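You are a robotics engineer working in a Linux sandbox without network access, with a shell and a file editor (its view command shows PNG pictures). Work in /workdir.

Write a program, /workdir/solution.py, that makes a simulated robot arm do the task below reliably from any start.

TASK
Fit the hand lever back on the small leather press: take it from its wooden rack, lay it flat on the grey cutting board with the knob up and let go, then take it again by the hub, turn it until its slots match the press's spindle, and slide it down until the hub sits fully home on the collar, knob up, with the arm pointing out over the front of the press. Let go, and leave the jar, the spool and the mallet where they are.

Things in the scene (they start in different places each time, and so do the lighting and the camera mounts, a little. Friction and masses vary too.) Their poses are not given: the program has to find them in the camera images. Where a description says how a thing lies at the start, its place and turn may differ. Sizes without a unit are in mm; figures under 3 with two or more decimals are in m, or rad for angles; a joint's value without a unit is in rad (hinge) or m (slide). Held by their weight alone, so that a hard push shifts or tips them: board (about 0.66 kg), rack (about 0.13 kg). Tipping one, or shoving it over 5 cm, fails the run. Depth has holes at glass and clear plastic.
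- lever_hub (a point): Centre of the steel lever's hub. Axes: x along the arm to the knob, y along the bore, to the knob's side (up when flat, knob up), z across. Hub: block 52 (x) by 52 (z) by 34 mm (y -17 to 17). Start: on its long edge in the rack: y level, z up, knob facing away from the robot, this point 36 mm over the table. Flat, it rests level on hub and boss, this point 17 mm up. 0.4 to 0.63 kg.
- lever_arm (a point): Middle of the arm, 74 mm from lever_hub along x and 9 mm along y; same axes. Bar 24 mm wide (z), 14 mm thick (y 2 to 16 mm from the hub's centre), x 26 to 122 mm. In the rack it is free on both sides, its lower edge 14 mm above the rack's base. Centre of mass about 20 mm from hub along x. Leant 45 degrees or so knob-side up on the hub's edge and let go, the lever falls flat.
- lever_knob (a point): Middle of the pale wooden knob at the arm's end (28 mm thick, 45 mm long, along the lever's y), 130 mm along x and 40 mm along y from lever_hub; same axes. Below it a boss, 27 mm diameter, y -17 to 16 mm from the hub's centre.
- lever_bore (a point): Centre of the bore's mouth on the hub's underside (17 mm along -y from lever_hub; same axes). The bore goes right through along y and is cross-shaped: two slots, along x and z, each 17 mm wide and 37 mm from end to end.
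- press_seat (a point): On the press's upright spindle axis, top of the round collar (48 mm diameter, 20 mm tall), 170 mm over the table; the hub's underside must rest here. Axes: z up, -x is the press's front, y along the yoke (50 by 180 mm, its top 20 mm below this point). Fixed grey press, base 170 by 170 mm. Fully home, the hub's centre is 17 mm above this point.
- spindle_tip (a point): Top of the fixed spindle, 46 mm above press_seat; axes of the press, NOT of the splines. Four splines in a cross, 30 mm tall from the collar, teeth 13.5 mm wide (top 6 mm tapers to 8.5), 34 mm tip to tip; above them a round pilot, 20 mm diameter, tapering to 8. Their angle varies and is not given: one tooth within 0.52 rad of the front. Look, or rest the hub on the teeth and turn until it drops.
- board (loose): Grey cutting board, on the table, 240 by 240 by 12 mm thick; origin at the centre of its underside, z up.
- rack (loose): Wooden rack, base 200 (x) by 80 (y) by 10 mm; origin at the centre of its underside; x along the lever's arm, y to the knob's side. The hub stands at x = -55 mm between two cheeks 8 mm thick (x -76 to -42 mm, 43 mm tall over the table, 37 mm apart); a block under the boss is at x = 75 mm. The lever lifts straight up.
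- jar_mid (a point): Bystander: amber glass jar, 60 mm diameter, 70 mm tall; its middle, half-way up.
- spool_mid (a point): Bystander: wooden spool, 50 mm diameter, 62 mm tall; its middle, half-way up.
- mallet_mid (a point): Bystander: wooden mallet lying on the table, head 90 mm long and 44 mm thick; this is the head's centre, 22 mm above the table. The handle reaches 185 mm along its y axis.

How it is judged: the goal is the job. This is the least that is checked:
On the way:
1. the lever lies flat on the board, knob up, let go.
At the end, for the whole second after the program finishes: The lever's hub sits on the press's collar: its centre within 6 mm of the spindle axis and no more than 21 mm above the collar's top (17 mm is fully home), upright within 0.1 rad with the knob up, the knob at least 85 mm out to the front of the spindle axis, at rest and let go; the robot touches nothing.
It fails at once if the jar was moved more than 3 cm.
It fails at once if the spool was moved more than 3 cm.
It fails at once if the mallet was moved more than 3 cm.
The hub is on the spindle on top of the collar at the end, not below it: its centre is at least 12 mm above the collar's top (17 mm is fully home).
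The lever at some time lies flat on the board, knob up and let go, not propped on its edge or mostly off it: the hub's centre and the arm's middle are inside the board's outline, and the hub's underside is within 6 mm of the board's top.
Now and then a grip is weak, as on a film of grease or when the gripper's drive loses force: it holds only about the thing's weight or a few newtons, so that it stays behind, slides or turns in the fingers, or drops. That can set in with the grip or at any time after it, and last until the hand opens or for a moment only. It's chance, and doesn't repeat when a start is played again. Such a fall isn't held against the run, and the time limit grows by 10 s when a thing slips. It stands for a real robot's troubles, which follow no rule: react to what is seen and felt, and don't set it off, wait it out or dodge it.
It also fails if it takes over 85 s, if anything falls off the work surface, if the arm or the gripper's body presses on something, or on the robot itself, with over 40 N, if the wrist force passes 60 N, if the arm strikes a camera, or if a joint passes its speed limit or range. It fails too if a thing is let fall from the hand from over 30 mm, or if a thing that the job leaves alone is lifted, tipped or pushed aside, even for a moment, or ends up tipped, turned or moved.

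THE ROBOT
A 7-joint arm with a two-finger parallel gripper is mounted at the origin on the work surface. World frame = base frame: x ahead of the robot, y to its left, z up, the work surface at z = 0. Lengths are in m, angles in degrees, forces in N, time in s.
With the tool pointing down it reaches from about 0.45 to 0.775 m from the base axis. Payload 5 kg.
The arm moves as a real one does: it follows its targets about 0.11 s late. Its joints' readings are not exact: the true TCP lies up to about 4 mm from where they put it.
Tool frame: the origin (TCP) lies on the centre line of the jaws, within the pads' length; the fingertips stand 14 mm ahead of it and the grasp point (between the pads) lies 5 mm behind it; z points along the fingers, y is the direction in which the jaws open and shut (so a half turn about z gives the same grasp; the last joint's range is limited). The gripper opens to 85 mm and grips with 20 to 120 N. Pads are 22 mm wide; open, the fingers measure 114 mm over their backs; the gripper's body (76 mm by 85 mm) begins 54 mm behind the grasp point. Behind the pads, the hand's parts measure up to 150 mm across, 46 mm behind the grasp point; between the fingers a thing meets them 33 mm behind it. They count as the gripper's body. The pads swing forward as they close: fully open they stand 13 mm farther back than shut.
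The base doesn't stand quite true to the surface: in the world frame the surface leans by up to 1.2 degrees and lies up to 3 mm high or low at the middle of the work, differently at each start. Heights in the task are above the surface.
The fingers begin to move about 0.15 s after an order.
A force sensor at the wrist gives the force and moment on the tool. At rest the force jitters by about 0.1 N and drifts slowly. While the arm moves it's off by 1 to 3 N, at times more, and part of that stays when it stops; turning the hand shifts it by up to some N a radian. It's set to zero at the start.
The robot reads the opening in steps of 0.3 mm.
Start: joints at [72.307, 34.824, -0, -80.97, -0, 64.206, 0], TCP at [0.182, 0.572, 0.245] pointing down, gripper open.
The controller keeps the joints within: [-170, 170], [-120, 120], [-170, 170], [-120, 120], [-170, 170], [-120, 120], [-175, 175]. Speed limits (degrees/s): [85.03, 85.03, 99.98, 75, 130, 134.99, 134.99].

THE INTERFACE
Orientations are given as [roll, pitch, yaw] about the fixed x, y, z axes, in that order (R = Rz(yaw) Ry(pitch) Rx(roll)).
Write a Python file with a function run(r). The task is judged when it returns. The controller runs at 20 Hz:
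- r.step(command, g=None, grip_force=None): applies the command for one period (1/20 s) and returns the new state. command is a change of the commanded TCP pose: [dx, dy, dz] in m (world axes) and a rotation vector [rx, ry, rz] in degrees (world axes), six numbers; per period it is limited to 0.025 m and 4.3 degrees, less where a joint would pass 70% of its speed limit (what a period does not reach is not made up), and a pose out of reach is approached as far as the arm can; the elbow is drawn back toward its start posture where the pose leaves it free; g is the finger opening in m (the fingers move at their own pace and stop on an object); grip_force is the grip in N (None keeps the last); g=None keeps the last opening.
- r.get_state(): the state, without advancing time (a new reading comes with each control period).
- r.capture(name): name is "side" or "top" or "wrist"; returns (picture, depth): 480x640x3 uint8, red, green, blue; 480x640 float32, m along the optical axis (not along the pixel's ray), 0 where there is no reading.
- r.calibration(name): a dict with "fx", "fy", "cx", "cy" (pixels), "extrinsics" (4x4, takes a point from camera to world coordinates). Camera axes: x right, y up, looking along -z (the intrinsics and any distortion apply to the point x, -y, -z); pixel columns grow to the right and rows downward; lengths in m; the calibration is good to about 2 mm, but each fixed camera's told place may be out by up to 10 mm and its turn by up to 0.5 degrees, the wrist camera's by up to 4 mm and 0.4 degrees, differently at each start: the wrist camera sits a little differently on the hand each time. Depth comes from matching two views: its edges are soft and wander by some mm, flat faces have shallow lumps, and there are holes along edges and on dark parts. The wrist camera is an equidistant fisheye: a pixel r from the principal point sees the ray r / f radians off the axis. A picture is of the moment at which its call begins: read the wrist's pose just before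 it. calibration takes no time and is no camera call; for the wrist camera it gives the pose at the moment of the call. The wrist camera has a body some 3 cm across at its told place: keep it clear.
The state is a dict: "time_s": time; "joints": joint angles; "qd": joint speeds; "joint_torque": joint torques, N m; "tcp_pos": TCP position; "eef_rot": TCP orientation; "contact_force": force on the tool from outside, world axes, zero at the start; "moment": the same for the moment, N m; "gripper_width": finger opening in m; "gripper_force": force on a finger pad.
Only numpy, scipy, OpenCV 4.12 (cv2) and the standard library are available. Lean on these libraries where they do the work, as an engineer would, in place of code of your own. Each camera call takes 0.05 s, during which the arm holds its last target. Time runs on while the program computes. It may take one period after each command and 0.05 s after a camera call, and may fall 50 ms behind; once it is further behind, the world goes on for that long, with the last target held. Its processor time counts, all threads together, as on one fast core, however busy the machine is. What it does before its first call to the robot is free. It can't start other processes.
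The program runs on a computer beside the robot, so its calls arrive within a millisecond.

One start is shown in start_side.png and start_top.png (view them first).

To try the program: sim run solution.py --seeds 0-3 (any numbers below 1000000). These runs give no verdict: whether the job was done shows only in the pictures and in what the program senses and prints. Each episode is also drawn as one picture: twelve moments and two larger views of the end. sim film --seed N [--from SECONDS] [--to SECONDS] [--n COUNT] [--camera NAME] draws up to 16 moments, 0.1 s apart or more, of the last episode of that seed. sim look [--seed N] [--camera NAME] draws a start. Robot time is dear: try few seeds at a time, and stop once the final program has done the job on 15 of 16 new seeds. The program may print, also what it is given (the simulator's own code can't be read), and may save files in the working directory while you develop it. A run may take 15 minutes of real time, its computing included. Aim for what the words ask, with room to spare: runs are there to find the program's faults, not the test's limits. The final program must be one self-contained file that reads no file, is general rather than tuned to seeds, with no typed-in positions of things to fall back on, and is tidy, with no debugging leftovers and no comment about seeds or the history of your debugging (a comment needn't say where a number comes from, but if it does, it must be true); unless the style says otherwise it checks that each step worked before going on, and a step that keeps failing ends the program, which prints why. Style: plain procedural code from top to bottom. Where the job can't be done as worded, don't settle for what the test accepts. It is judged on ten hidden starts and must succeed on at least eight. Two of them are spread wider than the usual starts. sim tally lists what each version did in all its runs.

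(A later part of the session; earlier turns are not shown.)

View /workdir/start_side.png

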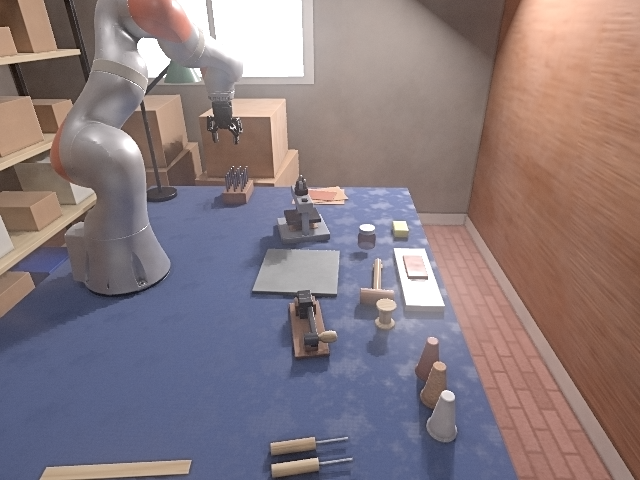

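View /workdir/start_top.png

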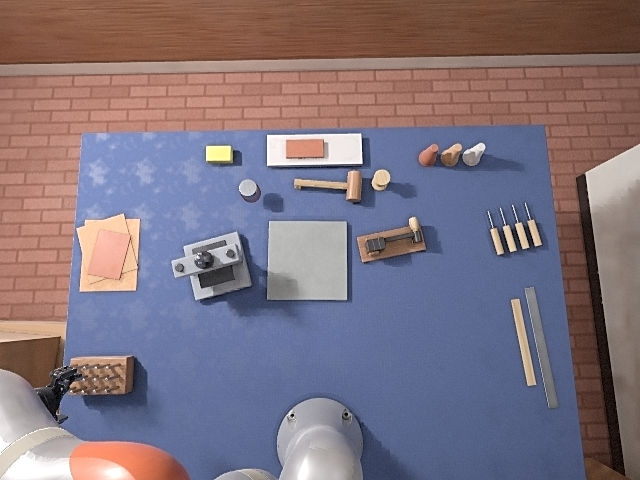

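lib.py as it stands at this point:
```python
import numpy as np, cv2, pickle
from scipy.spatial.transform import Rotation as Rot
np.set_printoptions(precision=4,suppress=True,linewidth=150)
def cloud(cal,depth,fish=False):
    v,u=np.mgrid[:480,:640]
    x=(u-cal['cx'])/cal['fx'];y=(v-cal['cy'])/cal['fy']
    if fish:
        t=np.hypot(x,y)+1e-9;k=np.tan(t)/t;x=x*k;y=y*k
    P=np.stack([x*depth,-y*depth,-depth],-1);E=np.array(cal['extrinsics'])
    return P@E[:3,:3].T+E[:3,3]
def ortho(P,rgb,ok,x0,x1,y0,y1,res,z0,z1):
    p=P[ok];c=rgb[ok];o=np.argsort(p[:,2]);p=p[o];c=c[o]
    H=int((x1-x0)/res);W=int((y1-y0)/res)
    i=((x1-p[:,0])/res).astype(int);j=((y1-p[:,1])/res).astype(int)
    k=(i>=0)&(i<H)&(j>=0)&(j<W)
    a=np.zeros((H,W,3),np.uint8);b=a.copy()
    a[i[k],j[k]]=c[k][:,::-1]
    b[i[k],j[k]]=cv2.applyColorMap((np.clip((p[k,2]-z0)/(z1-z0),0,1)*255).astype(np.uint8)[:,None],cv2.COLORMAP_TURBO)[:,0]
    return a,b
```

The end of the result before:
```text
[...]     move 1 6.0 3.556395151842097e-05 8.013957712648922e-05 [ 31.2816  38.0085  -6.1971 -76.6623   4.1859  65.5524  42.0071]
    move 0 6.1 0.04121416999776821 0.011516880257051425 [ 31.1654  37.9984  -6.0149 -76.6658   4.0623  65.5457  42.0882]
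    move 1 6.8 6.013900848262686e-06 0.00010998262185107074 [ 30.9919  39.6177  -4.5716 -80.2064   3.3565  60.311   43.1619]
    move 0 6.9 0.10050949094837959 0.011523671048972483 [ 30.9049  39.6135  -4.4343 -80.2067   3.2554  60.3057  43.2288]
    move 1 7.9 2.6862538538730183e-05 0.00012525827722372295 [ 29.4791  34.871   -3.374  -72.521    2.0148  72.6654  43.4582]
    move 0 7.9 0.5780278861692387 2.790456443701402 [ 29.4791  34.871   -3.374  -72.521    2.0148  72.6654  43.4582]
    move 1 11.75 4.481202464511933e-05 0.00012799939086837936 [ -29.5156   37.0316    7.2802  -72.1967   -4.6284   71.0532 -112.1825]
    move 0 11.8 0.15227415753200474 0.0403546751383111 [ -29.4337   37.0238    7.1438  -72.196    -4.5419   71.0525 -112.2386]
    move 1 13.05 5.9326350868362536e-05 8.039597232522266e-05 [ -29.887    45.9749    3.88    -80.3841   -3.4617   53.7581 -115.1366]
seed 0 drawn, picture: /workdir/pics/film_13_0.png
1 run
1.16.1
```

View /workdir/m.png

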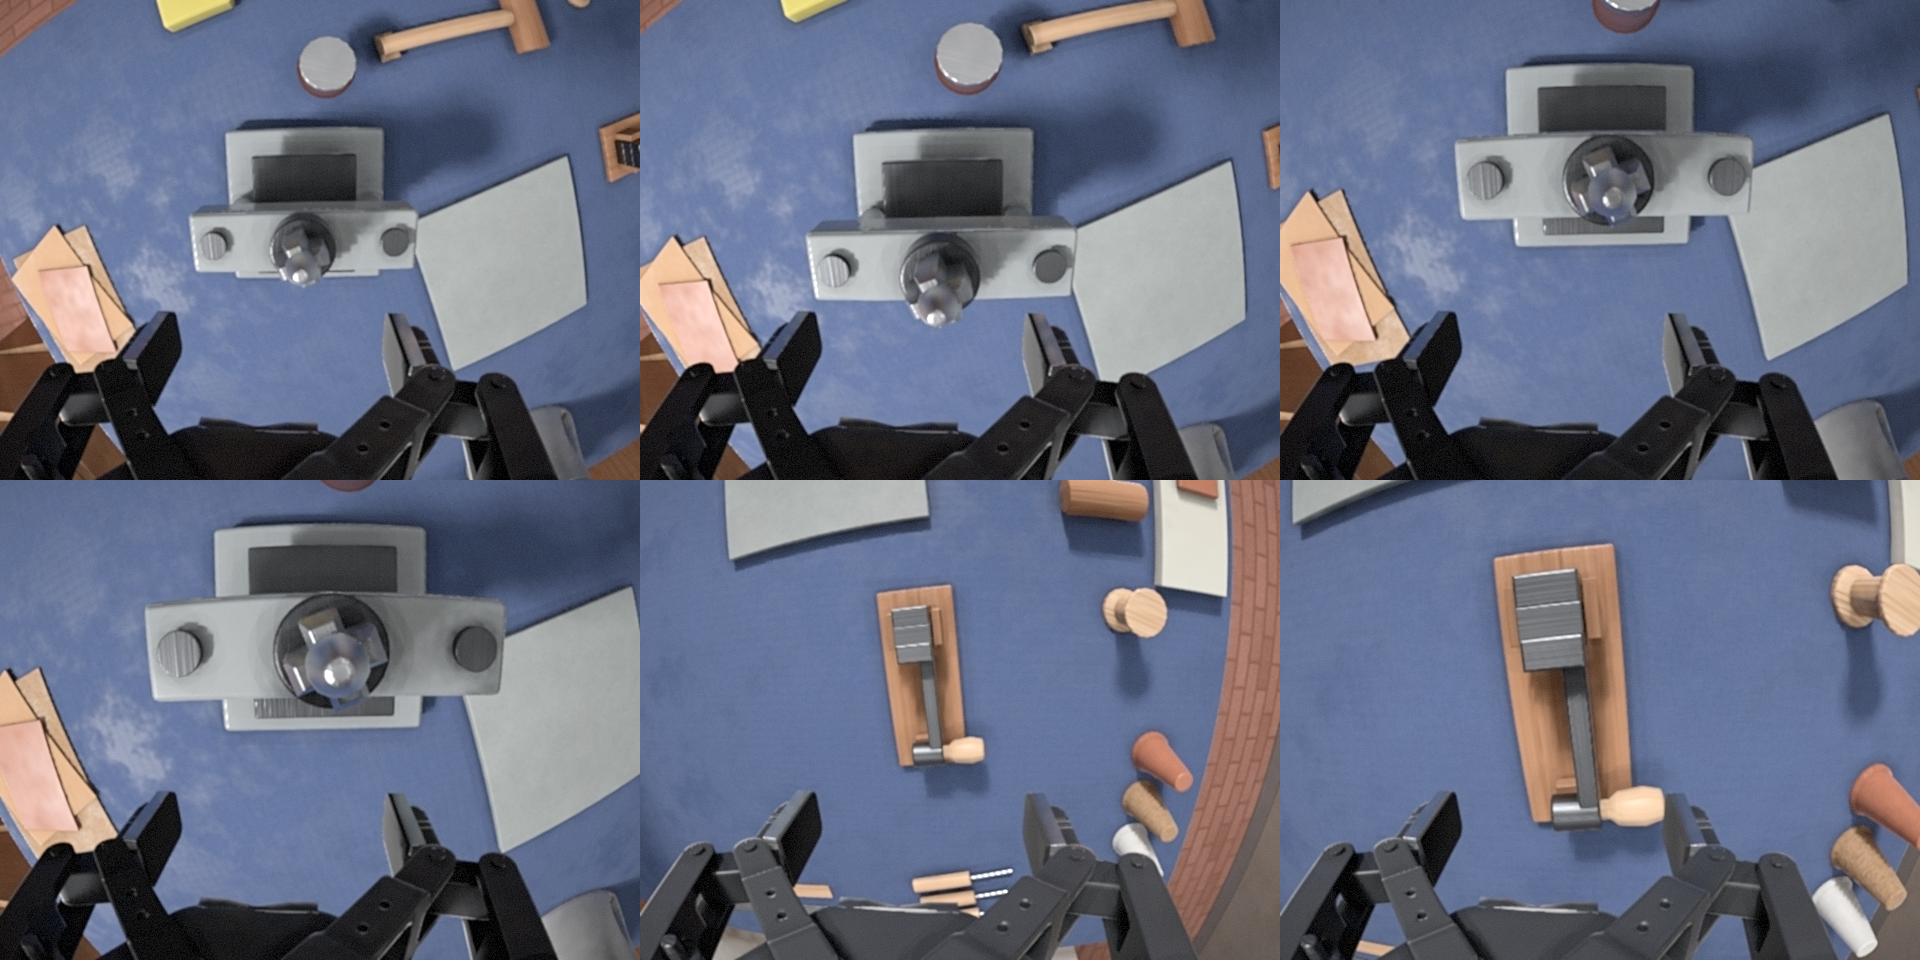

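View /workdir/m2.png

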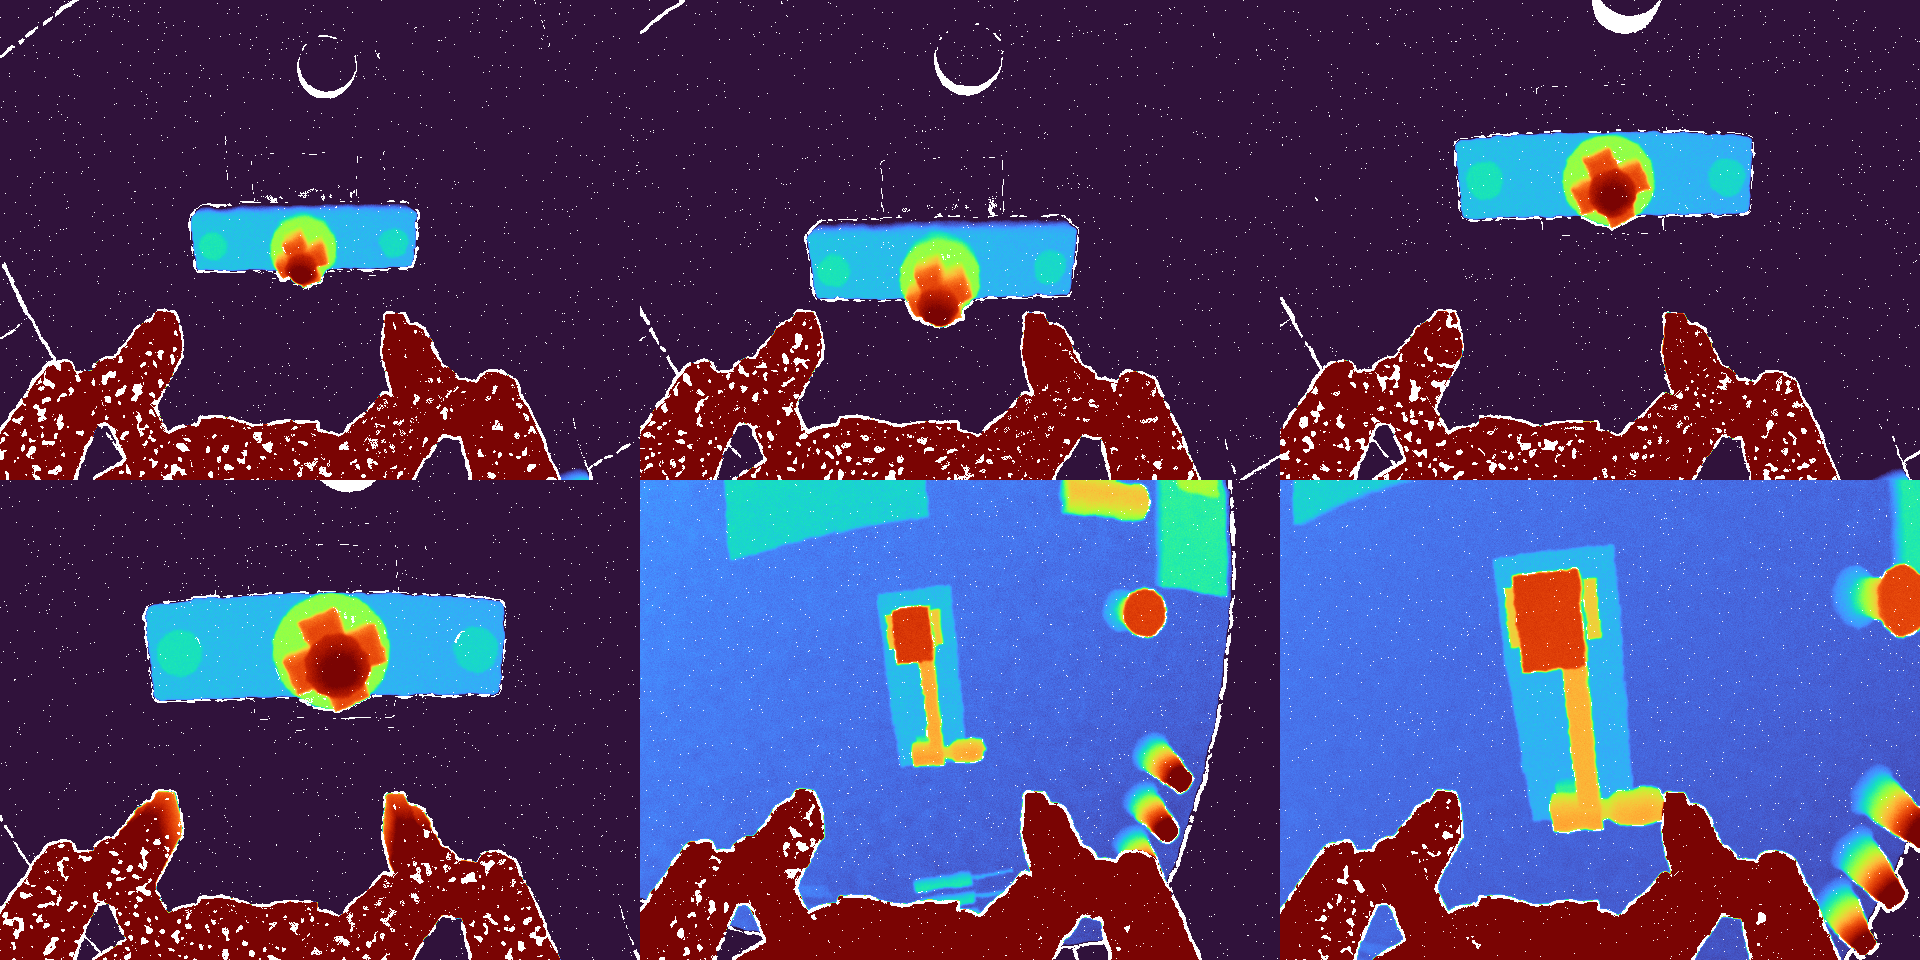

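```bash
cd /workdir; cat > solution.py <<'E'
"""Fit the hand lever back on the leather press.

The lever is taken from the rack by its arm, leant on the cutting board and eased
down flat, taken again by the hub and slid onto the spindle. The top camera gives
the layout; the wrist camera gives the exact poses, by fitting shapes to depth.
Poses are 4x4 matrices, lengths are in metres and angles in degrees.
"""
import itertools

import cv2
import numpy as np
from numpy.linalg import inv, norm
from scipy import ndimage
from scipy.optimize import least_squares
from scipy.spatial.transform import Rotation as Rot

DT = 0.05
UP = np.array([0.0, 0.0, 1.0])

SHOULDER, UPPER_ARM, FOREARM, HAND = 0.36, 0.42, 0.40, 0.285
FIRM_GRIP, LIGHT_GRIP = 100, 20
OVER_CLUTTER = 0.13                      # TCP height that carries the lever over the low things
OVER_PRESS = 0.27                        # TCP height that carries it over the spindle

MAP_CORNER = np.array([0.2, -0.68])      # the height map covers the arm's side of the table
MAP_SHAPE = (185, 340)
CELL = 0.004

BOARD_HALF, BOARD_TOP = 0.12, 0.012
SEAT_HEIGHT, SPINDLE_HEIGHT = 0.17, 0.046
HUB_HALF = np.array([0.026, 0.017, 0.026])
LEVER_MIDDLE = np.array([0.06, 0.0, 0.0])
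BOSS = np.array([0.13, 0.0, 0.0])
LEAN = 40                                # short of flat when the fingers open on the board

MAX_FAILURES = 5


# ---------------------------------------------------------------- geometry

def shift(x=0.0, y=0.0, z=0.0):
    T = np.eye(4)
    T[:3, 3] = x, y, z
    return T


def turn(axes, angles):
    T = np.eye(4)
    T[:3, :3] = Rot.from_euler(axes, angles, degrees=True).as_matrix()
    return T


def apply(T, points):
    return points @ T[:3, :3].T + T[:3, 3]


def wrap(angle, period=360):
    return (angle + period / 2) % period - period / 2


def heading(v):
    return np.degrees(np.arctan2(v[..., 1], v[..., 0]))


def angle_between(a, b):
    return np.degrees(np.arccos(np.clip(a @ b, -1, 1)))


def pose_gap(A, B):
    """Distance and angle between two poses."""
    D = inv(A) @ B
    return norm(D[:3, 3]), np.degrees(Rot.from_matrix(D[:3, :3]).magnitude())


def height(table, points):
    return (points - table[:3, 3]) @ table[:3, 2]


# ---------------------------------------------------------------- shapes, as signed distances

def box(P, centre, half):
    q = abs(P - centre) - half
    return norm(np.maximum(q, 0), axis=1) + np.minimum(q.max(axis=1), 0)


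def cylinder(P, centre, axis, radius, half):
    Q = P - centre
    return box(np.c_[norm(np.delete(Q, axis, 1), axis=1), Q[:, axis]], 0, [radius, half])


def lever_shape(P):
    bore = np.minimum(box(P, 0, [0.0185, 1, 0.0085]), box(P, 0, [0.0085, 1, 0.0185]))
    return np.min([np.maximum(box(P, 0, HUB_HALF), -bore),
                   box(P, [0.074, 0.009, 0], [0.048, 0.007, 0.012]),
                   cylinder(P, BOSS, 1, 0.0135, 0.0165),
                   cylinder(P, BOSS + [0, 0.04, 0], 1, 0.008, 0.0165) - 0.006], axis=0)


def spindle_shape(P):
    """Collar, splines and pilot; origin on the seat, x along a tooth."""
    tooth_taper = np.interp(P[:, 2], [0.024, 0.030], [0, 0.0025])[:, None]
    pilot_taper = np.interp(P[:, 2], [0.036, SPINDLE_HEIGHT], [0, 0.006])
    folded = np.c_[np.sort(abs(P[:, :2]), axis=1), P[:, 2]] + tooth_taper * [1, 0, 0]
    profile = np.c_[norm(P[:, :2], axis=1) + pilot_taper, P[:, 2]]
    return np.min([cylinder(P, [0, 0, -0.01], 2, 0.024, 0.01),
                   box(folded, [0, 0, 0.015], [0.00675, 0.017, 0.015]),
                   box(profile, [0, 0.023], [0.01, 0.023])], axis=0)


def yoke_shape(P):
    """The yoke with its spindle; origin on the seat, axes of the press."""
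    return np.minimum(box(P, [0, 0, -0.03], [0.025, 0.09, 0.01]), spindle_shape(P))


def board_shape(P):
    return box(P, [0, 0, BOARD_TOP / 2], [BOARD_HALF, BOARD_HALF, BOARD_TOP / 2])


def hand_shape(P, opening):
    """The room swept by fingers, body, camera and wrist as the tool advances to its pose."""
    parts = [(0, 0, 0.014, 0.012, opening / 2 + 0.015), (0, 0, -0.035, 0.02, 0.075),
             (0, 0, -0.055, 0.04, 0.045), (0.08, 0.017, -0.105, 0.025, 0.025),
             (0, 0, -0.14, 0.07, 0.07)]
    return np.min([box(P, [x, y, front - 0.2], [half_x, half_y, 0.2])
                   for x, y, front, half_x, half_y in parts], axis=0)


def surface_points(shape, low, high):
    grid = np.mgrid[tuple(slice(a, b, 0.002) for a, b in zip(low, high))].reshape(3, -1).T
    return grid[abs(shape(grid) + 0.0006) < 0.0011]


LEVER_POINTS = surface_points(lever_shape, [-0.03, -0.021, -0.03], [0.15, 0.07, 0.03])
YOKE_POINTS = surface_points(yoke_shape, [-0.031, -0.1, -0.022], [0.03, 0.1, 0.05])
BOARD_POINTS = surface_points(board_shape, [-0.13, -0.13, BOARD_TOP], [0.13, 0.13, 0.013])
KNOB_UP = turn("x", 90)
TOOL_DOWN = turn("x", 180)


# ---------------------------------------------------------------- seeing

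def point_cloud(r, camera):
    """World points seen by a camera, thinned to an even spacing, without the hand's own."""
    calibration, tool = r.calibration(camera), tool_pose(r)
    opening = r.get_state()["gripper_width"]
    depth = r.capture(camera)[1]
    stride = 2 if camera == "wrist" else 1
    rows, columns = stride * np.array(np.nonzero(depth[::stride, ::stride]))
    x = (columns - calibration["cx"]) / calibration["fx"]
    y = (rows - calibration["cy"]) / calibration["fy"]
    if camera == "wrist":
        off_axis = np.hypot(x, y) + 1e-9
        x, y = np.array([x, y]) * np.tan(off_axis) / off_axis
    P = apply(np.asarray(calibration["extrinsics"]),
              np.c_[x, -y, -np.ones_like(x)] * depth[rows, columns, None])
    across, along, ahead = apply(inv(tool), P).T
    fingers = (abs(across) < 0.022) & (abs(along) > opening / 2 - 0.004) & (ahead < 0.025)
    body = (abs(across) < 0.045) & (ahead < -0.028)
    P = P[~((fingers | body) & (abs(along) < 0.085))]
    voxel = np.round(P / 0.0015).astype(np.int64) @ [1 << 32, 1 << 16, 1]
    return P[np.unique(voxel, return_index=True)[1]]


def find_table(P):
    """The work surface as a frame at the robot's base, z along its normal."""
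    P = P[(abs(P[:, 2]) < 0.04) & (norm(P[:, :2], axis=1) < 0.95)][::5]
    A = np.c_[P[:, :2], np.ones(len(P))]
    plane = np.array([0, 0, np.median(P[:, 2])])
    for band in (0.02, 0.01, 0.006, 0.004, 0.003, 0.003):
        close = abs(A @ plane - P[:, 2]) < band
        plane = np.linalg.lstsq(A[close], P[close, 2], rcond=None)[0]
    return shift(z=plane[2]) @ turn("xy", np.degrees([plane[1], -plane[0]]))


def rasterise(P, corner, shape):
    """The highest point in each cell; -1 where there is none."""
    cell = np.round((P[:, :2] - corner) / CELL).astype(int)
    inside = ((cell >= 0) & (cell < shape)).all(axis=1)
    heights = np.full(shape, -1, np.float32)
    np.maximum.at(heights, tuple(cell[inside].T), P[inside, 2].astype(np.float32))
    return heights


def height_map(P, table):
    P = apply(inv(table), P)
    heights = rasterise(P[P[:, 2] < OVER_PRESS], MAP_CORNER, MAP_SHAPE)
    return np.maximum(np.where(heights > -1, heights, ndimage.grey_closing(heights, 3)), 0)


def match_outline(heights, points, yaws):
    """Slide and turn a shape over a height map: (misfit, its pose in the table's frame).

    The misfit is the share of the shape's relief that the map leaves unexplained.
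    """
    middle = np.r_[(points.min(axis=0) + points.max(axis=0))[:2] / 2, 0]
    reach = int(norm((points - middle)[:, :2], axis=1).max() / CELL) + 6
    matches = []
    for yaw in yaws:
        turned = turn("z", yaw) @ shift(*-middle)
        relief = rasterise(apply(turned, points), -reach * CELL, (2 * reach + 1,) * 2)
        weight = cv2.dilate(np.float32(relief > -1), np.ones((9, 9)))
        weight /= weight.sum()
        relief = np.maximum(relief, 0)
        level = (weight * relief).sum()
        relief -= level
        mean = cv2.filter2D(heights, -1, weight)
        misfit = 1 + (cv2.filter2D(heights ** 2, -1, weight) - mean ** 2
                      - 2 * cv2.filter2D(heights, -1, weight * relief)) / (weight * relief ** 2).sum()
        cell = np.unravel_index(misfit.argmin(), misfit.shape)
        place = shift(*(MAP_CORNER + CELL * np.array(cell)), mean[cell] - level)
        matches.append((misfit[cell], place @ turned))
    return min(matches, key=lambda match: match[0])


def fit_shape(shape, P, guess):
    """Refine a shape's pose on the points near it: (number of points on it, pose)."""
    P = P[norm(P - guess[:3, 3], axis=1) < 0.18]

    def nudge(v):
        return shift(*v[:3]) @ turn("xyz", 1000 * v[3:])

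    for band in (0.014, 0.006, 0.003):
        local = apply(inv(guess), P)
        local = local[shape(local) < band]
        if len(local) < 50:
            return 0, guess
        local = local[::len(local) // 900 + 1]
        step = least_squares(lambda v: shape(apply(nudge(v), local)), np.zeros(6), loss="soft_l1",
                             f_scale=band / 6, x_scale=0.005, ftol=1e-3, max_nfev=15).x
        guess = guess @ inv(nudge(step))
    return np.sum(abs(shape(apply(inv(guess), P))) < 0.0015), guess


def best_lever_fit(P, guesses):
    return max((fit_shape(lever_shape, P, guess) for guess in guesses), key=lambda fit: fit[0])


def match_lever(heights, attitude):
    """Where a lever resting in this attitude fits the map best: (misfit, pose on the table)."""
    resting = shift(z=-apply(attitude, LEVER_POINTS)[:, 2].min()) @ attitude
    misfit, place = match_outline(heights, apply(resting, LEVER_POINTS), range(0, 360, 10))
    return misfit, place @ resting


def survey(r):
    """Rough poses from the top camera: the table, and on it the board, press seat and lever."""
    P = point_cloud(r, "top")
    table = find_table(P)
    heights = height_map(P, table)
    smooth = cv2.medianBlur(heights, 5)
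    slab = np.float32(BOARD_TOP * (abs(smooth - 0.013) < 0.007))
    yoke = YOKE_POINTS + SEAT_HEIGHT * UP
    found = {"board": match_outline(slab, BOARD_POINTS, range(-45, 45, 3)),
             "press": match_outline(heights * (heights > 0.11), yoke, range(-90, 90, 3)),
             "lever": match_lever(heights, np.eye(4))}
    for name, (misfit, _) in found.items():
        if misfit > 0.65:
            raise RuntimeError(f"the top camera does not show the {name}")
    board, press, lever = (place for _, place in found.values())
    board[2, 3], press[2, 3] = 0, SEAT_HEIGHT
    return table, board, press, lever


def see_lever(P, table, expected):
    """The lever lying in view: where it is expected, or else anywhere and any way up."""
    raised = P[height(table, P) > 0.021]
    count, lever = fit_shape(lever_shape, raised, expected)
    if not is_whole_lever(raised, lever):
        heights = height_map(P, table)
        attitudes = [turn("x", roll) for roll in (0, 45, 90, 135, 180)] + [turn("xy", [-90, -16])]
        guesses = [table @ match_lever(heights, attitude)[1] for attitude in attitudes]
        count, lever = best_lever_fit(raised, guesses + [lever])
        if not is_whole_lever(raised, lever, 0.55):
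            return None
    return lever


def is_whole_lever(P, lever, share=0.8):
    """Whether points cover the upper side of the hub, the arm and the knob's end."""
    local = apply(inv(lever), P)
    on_lever = P[abs(lever_shape(local)) < 0.0025]
    model = apply(lever, LEVER_POINTS)
    model_map, seen_map = (rasterise(Q, MAP_CORNER, MAP_SHAPE) for Q in (model, on_lever))
    covered = ndimage.maximum_filter(seen_map, 3) > model_map - 0.004
    part = np.digitize(LEVER_POINTS[:, 0], [0.03, 0.11])
    footprints = [rasterise(model[part == k], MAP_CORNER, MAP_SHAPE) > -1 for k in range(3)]
    return all(covered[cells].sum() > share * cells.sum() for cells in footprints)


def see_grip(r, P, table, grip):
    """The tool's pose in the frame of the lever it holds, which may have swung in the jaws."""
    tool = tool_pose(r)
    P = P[height(table, P) > 0.021]
    count, lever = best_lever_fit(P, [tool @ turn("y", swing) @ inv(grip) for swing in (0, -30, 30)])
    if count < 250:
        raise RuntimeError("the lever is not seen in the hand")
    seen = inv(lever) @ tool
    slid, swung = pose_gap(grip, seen)
    if slid > 0.011 or swung > 10:
        raise RuntimeError(f"the lever moved in the fingers ({1000 * slid:.0f} mm, {swung:.0f} degrees)")
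    return seen


def see_spindle(P, press):
    """The seat's pose, with x along the tooth nearest to the press's front."""
    local = apply(inv(press), P)
    local = local[(norm(local[:, :2], axis=1) < 0.036) & (abs(local[:, 2] - 0.02) < 0.035)]
    upper = local[local[:, 2] > 0.018]
    if len(upper) < 100:
        raise RuntimeError("the spindle is not in view")
    axis = np.median(upper[:, :2], axis=0)
    spokes = (upper[:, :2] - axis) @ [1, 1j]
    spokes = spokes[(abs(spokes) > 0.012) & (abs(spokes) < 0.02)]
    tooth = np.angle(np.sum(spokes ** 4), deg=True) / 4
    guesses = [press @ shift(*axis) @ turn("z", tooth + offset) for offset in (0, -30, 30)]
    count, seat = max((fit_shape(spindle_shape, apply(press, local), guess) for guess in guesses),
                      key=lambda fit: fit[0])
    if count < 400 or angle_between(seat[:3, 2], press[:3, 2]) > 6:
        raise RuntimeError("the spindle's splines cannot be made out")
    seat = inv(press) @ seat
    centre = apply(seat, 0.015 * UP) - 0.015 * UP
    return press @ shift(*centre) @ turn("z", 180 + wrap(heading(seat[:3, 0]), 90))


# ---------------------------------------------------------------- moving

def tool_pose(r):
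    state = r.get_state()
    return shift(*state["tcp_pos"]) @ turn("xyz", state["eef_rot"])


def wrist_force(r):
    return np.array(r.get_state()["contact_force"])


def wait(r, seconds, opening=None, grip_force=None):
    for _ in range(round(seconds / DT)):
        r.step(np.zeros(6), opening, grip_force)


def set_fingers(r, opening, grip_force=None):
    """Move the fingers until they stop; returns their opening."""
    wait(r, 0.25, opening, grip_force)
    for _ in range(20):
        before = r.get_state()["gripper_width"]
        wait(r, 0.1)
        if abs(r.get_state()["gripper_width"] - before) < 0.0005:
            break
    return r.get_state()["gripper_width"]


def check_not_dropped(r):
    if r.get_state()["gripper_width"] < 0.008:
        raise RuntimeError("the lever slipped out of the fingers")


def to_polar(T):
    """Radius, bearing, height, twist and lean: straight lines in these suit the arm's joints."""
    lean = Rot.align_vectors([T[:3, 2]], [-UP])[0]
    bearing = heading(T[:3, 3])
    twist = wrap(heading(lean.inv().apply(T[:3, 0])) - bearing)
    return np.r_[norm(T[:2, 3]), bearing, T[2, 3], twist, lean.as_rotvec(degrees=True)]


def from_polar(c):
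    T = turn("z", c[1]) @ shift(c[0], 0, c[2]) @ turn("z", c[3]) @ TOOL_DOWN
    T[:3, :3] = Rot.from_rotvec(c[4:], degrees=True).as_matrix() @ T[:3, :3]
    return T


def move(r, goal, speed=0.35, max_force=25):
    """Go smoothly to a tool pose, giving up on a bump or on losing the lever."""
    at_rest = wrist_force(r)
    for _ in range(3):
        last = tool_pose(r)
        start, end = to_polar(last), to_polar(goal)
        span = end - start
        length = norm([span[0], np.radians(span[1]) * max(start[0], end[0]), span[2]])
        angle = norm([max(abs(span[3]), abs(span[3] + span[1])), *span[4:]])
        pace = np.convolve(np.ones(int(max(length / speed, angle / 72) / DT) + 1), np.hanning(9)[1:-1])
        for share in np.cumsum(pace) / pace.sum():
            T = from_polar(start + share * span)
            spin = Rot.from_matrix(T[:3, :3] @ last[:3, :3].T).as_rotvec(degrees=True)
            r.step(np.r_[T[:3, 3] - last[:3, 3], spin])
            last = T
            if norm(wrist_force(r) - at_rest) > max_force:
                r.step(np.r_[1.5 * (tool_pose(r) - last)[:3, 3], 0, 0, 0])
                raise RuntimeError("the hand bumped into something")
            check_not_dropped(r)
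        wait(r, 0.2)
        distance, angle = pose_gap(tool_pose(r), goal)
        if distance < 0.002 and angle < 1:
            return
    raise RuntimeError("the arm cannot reach its goal")


def rise(r, table, level, speed=0.25):
    """Go straight up, if the TCP is lower than this over the table."""
    tool = tool_pose(r)
    climb = level - height(table, tool[:3, 3])
    if climb > 0.005:
        move(r, shift(*climb * table[:3, 2]) @ tool, speed)


def travel(r, table, press, goal):
    """Go to a tool pose, over the top of the press if the way leads close by it."""
    start, end = to_polar(tool_pose(r)), to_polar(goal)
    way = np.array([from_polar(c)[:3, 3] for c in np.linspace(start, end, 15)])
    if norm(way[:, :2] - press[:2, 3], axis=1).min() < 0.21:
        rise(r, table, OVER_PRESS)
        climb = OVER_PRESS - height(table, goal[:3, 3])
        if climb > 0.015:
            move(r, shift(z=climb) @ goal, 0.45)
    move(r, goal)


def lower(r, down, distance, speed, push, at_rest):
    """Advance along `down`, yielding sideways; True if stopped by a force of `push`."""
    for _ in range(int(np.ceil(distance / (speed * DT)))):
        force = wrist_force(r) - at_rest
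        resistance = -force @ down
        if resistance > push:
            return True
        side = force + resistance * down
        give = side / max(norm(side), 1) * np.clip(0.00005 * (norm(side) - 3), 0, 0.0005)
        r.step(np.r_[down * speed * DT + give, 0, 0, 0])
        check_not_dropped(r)
    return False


# ---------------------------------------------------------------- planning

def joint_room(tools):
    """Degrees left to the nearest joint limit or singularity, elbow up, for a stack of poses."""
    wrist = tools[:, :3, 3] - HAND * tools[:, :3, 2] - SHOULDER * UP
    cosine = (norm(wrist, axis=1) ** 2 - UPPER_ARM ** 2 - FOREARM ** 2) / (2 * UPPER_ARM * FOREARM)
    elbow = np.arccos(np.clip(cosine, -1, 1))
    pitch = (np.arctan2(norm(wrist[:, :2], axis=1), wrist[:, 2])
             + np.arctan2(UPPER_ARM * np.sin(elbow), FOREARM + UPPER_ARM * np.cos(elbow)))
    forearm = Rot.from_euler("ZY", np.c_[heading(wrist), np.degrees(pitch)], degrees=True)
    _, bend, roll = (forearm.inv() * Rot.from_matrix(tools[:, :3, :3])).as_euler("ZYZ", degrees=True).T
    elbow = np.degrees(elbow)
    return np.min([2 * (120 - elbow), elbow - 15, 120 - bend, bend - 10,
                   175 - abs(wrap(roll - 180))], axis=0)


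def hub_grip(flip=0, slant=0):
    """Tool pose in the lever's frame: across the hub, towards the centre of mass.

    Unflipped, the camera is on the side away from the arm and can see the spindle.
    """
    return shift(0.012, 0.002) @ turn("XZ", [90, 180 + flip]) @ turn("y", slant)


def possible_grips(lever):
    """(grip, thickness between the jaws) for a lever lying like this, best first."""
    _, knob_up, edge_up = lever[2, :3]
    ways = list(itertools.product((0, 25, -25), (0, 180)))
    spots = (0.045, 0.065, 0.09)
    if knob_up > abs(edge_up):
        return ([(hub_grip(flip, slant), 0.052) for slant, flip in ways]
                + [(shift(x - 0.012, 0.007) @ hub_grip(flip, slant), 0.024)
                   for x in spots for slant, flip in ways])
    if abs(edge_up) < 0.6:
        raise RuntimeError("the lever lies knob down, and this program cannot turn it over")
    side = np.sign(edge_up)
    return [(shift(x, 0.009, 0.003 * side) @ turn("XZY", [90 + 90 * side, flip, slant]), 0.014)
            for x in spots for slant, flip in ways]


def free_grips(P, lever):
    """The possible grips that the arm reaches without the hand meeting anything."""
    P = P[norm(P[:, :2] - lever[:2, 3], axis=1) < 0.25][::5]
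    P = P[lever_shape(apply(inv(lever), P)) > 0.005]
    for grip, thickness in possible_grips(lever):
        tool = lever @ grip
        if joint_room(np.array([tool, tool @ shift(z=-0.06)])).min() > 3:
            if np.sum(hand_shape(apply(inv(tool), P), thickness + 0.028) < 0) < 4:
                yield grip, thickness


def release_attitude(grip):
    """The lever's pose when let go, relative to lying flat: leant, if it is held on edge."""
    if abs(grip[1, 1]) < 0.7:
        return np.eye(4)
    side = -np.sign(grip[2, 2])
    edge = shift(0, -HUB_HALF[1], -side * HUB_HALF[2])
    return edge @ turn("x", -side * LEAN) @ inv(edge)


def board_room(board, levers, point):
    """How far inside the board's outline a point of the lever lies."""
    return BOARD_HALF - abs((inv(board) @ levers @ np.r_[point, 1])[..., :2]).max(axis=-1)


def plan_place(board, press, grip):
    """The flat pose on the board with most room to lay the lever and retake it: (room, pose)."""
    offsets = np.linspace(-0.06, 0.06, 9)
    spots = np.array([shift(x, y, BOARD_TOP + HUB_HALF[1]) for x in offsets for y in offsets])
    turns = np.array([turn("z", yaw) @ KNOB_UP @ shift(*-LEVER_MIDDLE) for yaw in range(0, 360, 10)])
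    places = (board @ spots[:, None] @ turns).reshape(-1, 4, 4)
    laying, retaking = places @ release_attitude(grip) @ grip, places @ hub_grip()
    rooms = [(board_room(board, places, np.zeros(3)) - 0.03) / 0.03,
             (board_room(board, places, BOSS) - 0.01) / 0.03]
    for tools in (laying, retaking):
        twist = wrap(heading(tools[:, :3, 0]) - heading(tools[:, :3, 3]))
        rooms += [joint_room(tools) / 20, joint_room(shift(z=0.08) @ tools) / 20, (175 - abs(twist)) / 20]
        for back in (0, HAND / 2, HAND):
            spot = tools[:, :2, 3] - back * tools[:, :2, 2]
            rooms.append((norm(spot - press[:2, 3], axis=1) - 0.19) / 0.05)
    room = np.min(rooms, axis=0)
    return room.max(), places[room.argmax()]


def lies_on_board(board, lever):
    return (angle_between(lever[:3, 1], board[:3, 2]) < 4
            and abs(height(board, lever[:3, 3]) - BOARD_TOP - HUB_HALF[1]) < 0.008
            and board_room(board, lever, np.zeros(3)) > 0.015 and board_room(board, lever, BOSS) > 0)


# ---------------------------------------------------------------- the steps

def look_from_above(r, table, press, lever, level, flip=0):
    """Bring the wrist camera over where the lever should be; returns what it sees."""
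    along = turn("z", heading(lever[:3, 0]) + 180 + flip)
    view = to_polar(shift(*apply(lever, LEVER_MIDDLE)[:2]) @ along @ TOOL_DOWN @ shift(-0.025))
    view[0], view[3] = np.clip(view[0], 0.45, 0.72), np.clip(view[3], -165, 165)
    view = from_polar(view)
    if norm(view[:2, 3] - press[:2, 3]) < 0.21:
        level = max(level, OVER_PRESS)
    travel(r, table, press, shift(z=level - height(table, view[:3, 3])) @ view)
    return point_cloud(r, "wrist")


def take(r, table, press, lever, grip, thickness):
    """Grip the lever and lift it; returns the grip as the camera then sees it."""
    tool = lever @ grip
    wait(r, DT, thickness + 0.028)
    travel(r, table, press, tool @ shift(z=-0.05))
    move(r, tool, 0.08, max_force=12)
    opening = set_fingers(r, 0, FIRM_GRIP)
    if abs(opening - thickness) > 0.005:
        set_fingers(r, thickness + 0.028)
        raise RuntimeError(f"the fingers closed to {1000 * opening:.0f} mm, not {1000 * thickness:.0f}")
    rise(r, table, max(OVER_CLUTTER, height(table, tool[:3, 3]) + 0.07), 0.12)
    return see_grip(r, point_cloud(r, "wrist"), table, grip)


def lay_on_board(r, table, press, place, grip, thickness):
    """Set the lever down. If it is leant, it rides the lower finger down as the hand backs out."""
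    up = table[:3, 2]
    attitude = release_attitude(grip)
    travel(r, table, press, shift(*0.07 * up) @ place @ attitude @ grip)
    grip = see_grip(r, point_cloud(r, "wrist"), table, grip)
    move(r, shift(*0.012 * up) @ place @ attitude @ grip, 0.12, max_force=12)
    if not lower(r, -up, 0.025, 0.012, 5, wrist_force(r)):
        raise RuntimeError("the board was not felt under the lever")
    set_fingers(r, thickness + 0.022, LIGHT_GRIP)
    if pose_gap(attitude, np.eye(4))[1] > 0:
        outward = -np.sign(grip[2, 2]) * place[:3, 2]
        move(r, shift(*0.055 * outward) @ tool_pose(r), 0.05)
    rise(r, table, OVER_CLUTTER)


def slide_onto_spindle(r, seat, grip):
    """Lower the hub over the splines until it is felt on the collar, and let go."""
    up = seat[:3, 2]
    home = seat @ shift(z=HUB_HALF[1]) @ KNOB_UP
    move(r, shift(*(SPINDLE_HEIGHT + 0.012) * up) @ home @ grip, 0.15)
    at_rest = wrist_force(r)
    for twist in (0, 8, -8, 16, -16):
        if twist:
            hub = tool_pose(r) @ inv(grip)
            hub[:3, :3] = (home @ turn("y", twist))[:3, :3]
            move(r, shift(*0.003 * up) @ hub @ grip)
        for stop, speed in ((0.034, 0.025), (0.022, 0.012), (0.005, 0.025), (-0.006, 0.008)):
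            gap = height(seat, (tool_pose(r) @ inv(grip))[:3, 3]) - HUB_HALF[1]
            if lower(r, -up, gap - stop - 0.11 * speed, speed, 10, at_rest):
                break
        gap = height(seat, (tool_pose(r) @ inv(grip))[:3, 3]) - HUB_HALF[1]
        if gap < 0.004:
            set_fingers(r, 0.08, LIGHT_GRIP)
            return
    raise RuntimeError(f"the hub stuck {1000 * gap:.0f} mm above the collar")


def see_lever_on_press(r, table, press, seat):
    """The lever's pose if it is on the spindle, else None; and the points seen."""
    home = seat @ shift(z=HUB_HALF[1]) @ KNOB_UP
    rise(r, table, OVER_PRESS + 0.02)
    P = look_from_above(r, table, press, home, OVER_PRESS + 0.05)
    high = P[height(seat, P) > 0.005]
    count, lever = best_lever_fit(high, [home @ shift(y=gap) for gap in (0, 0.015, 0.03)])
    return (lever if is_whole_lever(high, lever, 0.4) else None), P


def is_home(seat, lever):
    hub = inv(seat) @ lever
    return (norm(hub[:2, 3]) < 0.006 and abs(hub[2, 3] - HUB_HALF[1]) < 0.0035
            and angle_between(hub[:3, 1], UP) < 4 and abs(heading(hub[:3, 0])) < 25)


def free_hand(r, table, board, press, grip):
    """After a failure: put the lever, however it hangs, on the board, open and get clear."""
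    wait(r, 0.4)
    up = table[:3, 2]
    if grip is not None and r.get_state()["gripper_width"] > 0.008:
        try:
            rise(r, table, OVER_CLUTTER + 0.03)
            spot = to_polar(plan_place(board, press, hub_grip())[1] @ hub_grip())
            above = from_polar(spot) @ turn("z", 180 * (grip[0, 0] > 0)) @ shift(z=-0.13)
            travel(r, table, press, above)
            at_rest = wrist_force(r)
            for grip_force, speed, push in ((FIRM_GRIP, 0.03, 4), (LIGHT_GRIP, 0.02, 14)):
                wait(r, DT, 0, grip_force)
                lower(r, -up, height(board, tool_pose(r)[:3, 3]) - 0.032, speed, push, at_rest)
        except RuntimeError as error:
            print(f"While putting the lever back: {error}")
            if r.get_state()["gripper_width"] > 0.008:
                raise
    set_fingers(r, min(r.get_state()["gripper_width"] + 0.03, 0.085), LIGHT_GRIP)
    rise(r, table, OVER_CLUTTER)


def do_job(r):
    table, board, press, rough = survey(r)
    lever = table @ rough
    grips = [grip for grip, _ in possible_grips(lever)[:2]]
    rooms = [min(plan_place(table @ board, table @ press, grip)[0], joint_room((lever @ grip)[None])[0] / 20)
             for grip in grips]
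    flip = 180 * (grips[np.argmax(rooms)][0, 0] > 0)
    P = look_from_above(r, table, table @ press, lever, 0.15, flip)
    table = find_table(P)
    lever = see_lever(P, table, table @ rough)
    if lever is None:
        raise RuntimeError("the wrist camera does not show the lever in its rack")
    error = apply(inv(table) @ lever, LEVER_MIDDLE) - apply(rough, LEVER_MIDDLE)
    board, press = (table @ shift(*error[:2]) @ T for T in (board, press))

    grip = grips[np.argmax(rooms)]
    place = plan_place(board, press, grip)[1]
    grip = take(r, table, press, lever, grip, 0.014)
    lay_on_board(r, table, press, place, grip, 0.014)
    wait(r, DT, 0.085)
    P = look_from_above(r, table, press, place, 0.15)
    lever = see_lever(P, table, place)
    print(lies_on_board(board, lever), pose_gap(lever, place), len(list(free_grips(P, lever))))
    grip = take(r, table, press, lever, hub_grip(), 0.052)
    travel(r, table, press, press @ shift(-0.07, 0, 0.09) @ turn("z", 180) @ KNOB_UP @ grip)
    P = point_cloud(r, "wrist")
    grip = see_grip(r, P, table, grip)
    seat = see_spindle(P, press)
    slide_onto_spindle(r, seat, grip)
    lever, P = see_lever_on_press(r, table, press, seat)
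    print(is_home(seat, lever), inv(seat) @ lever)


def run(r):
    try:
        do_job(r)
    except RuntimeError as error:
        print(f"Stopped: {error}")
E
cat > off1.py <<'E'
from lib import *
import solution as S, time
class F:
    def __init__(s,d): s.d=d
    def get_state(s): return s.d['s']
    def calibration(s,n): return s.d[n][0]
    def capture(s,n): return s.d[n][1:]
def d(T): return np.r_[T[:3,3],Rot.from_matrix(T[:3,:3]).as_euler('xyz',degrees=True)].round(4)
if __name__=='__main__':
  mo=S.match_outline
  def m(*a):
    o=mo(*a);print('%.2f'%o[0],end=' ');return o
  S.match_outline=m
  for s in range(12):
    t=time.process_time();T,b,p,l=S.survey(F(pickle.load(open(f'd/s{s}.pkl','rb'))))
    print(s,'%.2f'%(time.process_time()-t),d(b)[[0,1,5]],d(p)[[0,1,5]],d(l)[[0,1,2,5]])
    for g,_ in S.possible_grips(l)[:2]:
        room,pl=S.plan_place(b,p,g);print('      ',round(room,2),d(pl)[[0,1,5]],S.joint_room((l@g)[None]))
    if s==0: k=T,b,p,l
  T,b,p,l=k
  o=pickle.load(open('d/ex1.pkl','rb'))
  C=[S.point_cloud(F({'s':x[0],'wrist':x[1:]}),'wrist') for x in o]
  for P in C: print(len(P),d(S.find_table(P)))
  T=S.find_table(C[-1])
  for P in C[:7]:
    t=time.process_time();print(d(S.see_spindle(P,T@p)),time.process_time()-t)
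  for P in C[7:]:
    t=time.process_time();L=S.see_lever(P,T,T@l);print(d(L),time.process_time()-t,len(list(S.free_grips(P,L))))
    t=time.process_time();print(d(S.see_lever(P,T,T)),time.process_time()-t)
E
python3 off1.py
```

```text
0.17 0.19 0.35 0 1.86 [0.432 0.02  6.   ] [  0.604   0.256 -18.   ] [  0.557   -0.209    0.0359 -90.    ]
       0.93 [ 0.483 -0.035 96.   ] [34.7218]
       0.93 [ 0.483 -0.035 96.   ] [34.7218]
0.17 0.22 0.35 1 1.88 [ 0.512 -0.06  -6.   ] [ 0.548 -0.38  15.   ] [   0.4516    0.3021    0.0355 -100.    ]
       1.33 [  0.5537  -0.1032 134.    ] [23.7481]
       1.33 [  0.5537  -0.1032 134.    ] [23.7481]
0.18 0.19 0.32 2 1.83 [0.428 0.044 3.   ] [  0.476   0.324 -15.   ] [   0.6076   -0.1499    0.0349 -100.    ]
       0.96 [  0.4906  -0.0048 123.    ] [36.9038]
       0.96 [  0.4906  -0.0048 123.    ] [36.9038]
0.18 0.25 0.36 3 1.91 [  0.524  -0.08  -12.   ] [ 0.544 -0.34   3.   ] [   0.5916    0.2701    0.0349 -100.    ]
       1.27 [  0.5748  -0.0908 138.    ] [36.2117]
       1.27 [   0.5842   -0.0468 -162.    ] [36.2117]
0.15 0.19 0.31 4 1.87 [ 0.476  0.08  21.   ] [  0.548   0.38  -15.   ] [   0.5706   -0.2927    0.0358 -110.    ]
       0.99 [ 0.4845  0.034  71.    ] [39.1891]
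       0.99 [ 0.4845  0.034  71.    ] [39.1891]
0.13 0.24 0.36 5 1.91 [ 0.52  -0.084 -6.   ] [ 0.488 -0.388 -6.   ] [   0.5626    0.2753    0.0355 -110.    ]
       1.38 [  0.5617  -0.1272 134.    ] [32.4986]
       1.38 [  0.5617  -0.1272 134.    ] [32.4986]
0.18 0.17 0.36 6 1.94 [ 0.512 -0.04  -3.   ] [ 0.48   0.276 -3.   ] [   0.5546   -0.3527    0.0353 -110.    ]
       1.28 [  0.5559  -0.0809 137.    ] [41.7105]
       1.28 [  0.5559  -0.0809 137.    ] [41.7105]
0.15 0.17 0.35 7 1.93 [0.48  0.024 6.   ] [ 0.456 -0.244 -9.   ] [  0.469    0.339    0.0351 -90.    ]
       1.19 [  0.5365  -0.0012 136.    ] [28.0428]
       1.19 [  0.5365  -0.0012 136.    ] [28.0428]
0.18 0.15 0.34 8 1.90 [ 0.444 -0.048 -3.   ] [0.472 0.224 9.   ] [   0.5756   -0.2979    0.036  -100.    ]
       1.03 [  0.4915  -0.1069 107.    ] [41.0181]
       1.03 [  0.4915  -0.1069 107.    ] [41.0181]
0.14 0.20 0.33 9 1.90 [ 0.488 -0.088 -9.   ] [ 0.56  -0.392 12.   ] [  0.5031   0.2901   0.0351 -80.    ]
       1.22 [  0.5274  -0.1333 131.    ] [29.6035]
       1.25 [  0.5323  -0.1406 141.    ] [29.6035]
0.16 0.29 0.28 10 1.94 [0.508 0.04  3.   ] [  0.512   0.328 -12.   ] [  0.5391  -0.2299   0.0356 -80.    ]
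       1.09 [ 0.5011  0.0086 53.    ] [34.5475]
       1.09 [ 0.5011  0.0086 53.    ] [34.5475]
0.16 0.23 0.30 11 1.90 [ 0.504  0.116 21.   ] [  0.544   0.404 -15.   ] [   0.4596   -0.1339    0.0358 -100.    ]
       1.07 [ 0.4943  0.0549 61.    ] [21.1471]
       1.07 [ 0.4943  0.0549 61.    ] [21.1471]
63387 [ 0.      0.      0.0067  0.8913 -0.1816  0.    ]
62908 [ 0.      0.      0.0064  0.8753 -0.1857  0.    ]
62914 [ 0.      0.      0.0065  0.8846 -0.177   0.    ]
62228 [ 0.      0.      0.0063  0.9092 -0.1645 -0.    ]
62225 [ 0.      0.      0.0063  0.9098 -0.1687  0.    ]
60409 [ 0.      0.      0.0061  0.8987 -0.1717  0.    ]
60351 [ 0.      0.      0.006   0.9056 -0.1737  0.    ]
63623 [0.     0.     0.0115 0.3989 0.3221 0.    ]
61991 [0.     0.     0.0105 0.3777 0.3325 0.    ]
[   0.5928    0.2502    0.1813   -0.4049   -0.2987 -175.0667] 0.26890167399999854
[   0.5927    0.25      0.181    -0.4089   -0.2932 -174.285 ] 0.22357529599999992
[   0.5925    0.2501    0.181    -0.4071   -0.2956 -174.6277] 0.23822031199999927
[   0.5924    0.2505    0.1809   -0.4043   -0.2995 -175.1713] 0.23060390799999908
[   0.5925    0.2503    0.1808   -0.4034   -0.3007 -175.3503] 0.23578800099999953
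[   0.5924    0.2504    0.1805   -0.4044   -0.2994 -175.1609] 0.25962549000000124
[   0.5923    0.2504    0.1805   -0.4054   -0.2981 -174.9705] 0.23861517199999938
[  0.5439  -0.2169   0.0425  -1.6258   0.5945 -85.2142] 0.05167656999999792 10
0.44 0.47 0.74 0.54 0.58 0.62 [  0.5435  -0.217    0.0425  -1.6729   0.597  -85.0065] 2.842820392
[  0.5452  -0.2168   0.0415  -1.5266   0.4411 -85.2304] 0.05870542299999926 10
0.71 0.64 0.75 0.75 0.79 0.74 [  0.5449  -0.2168   0.0415  -1.1902   0.4967 -85.2012] 2.757516390999996
```

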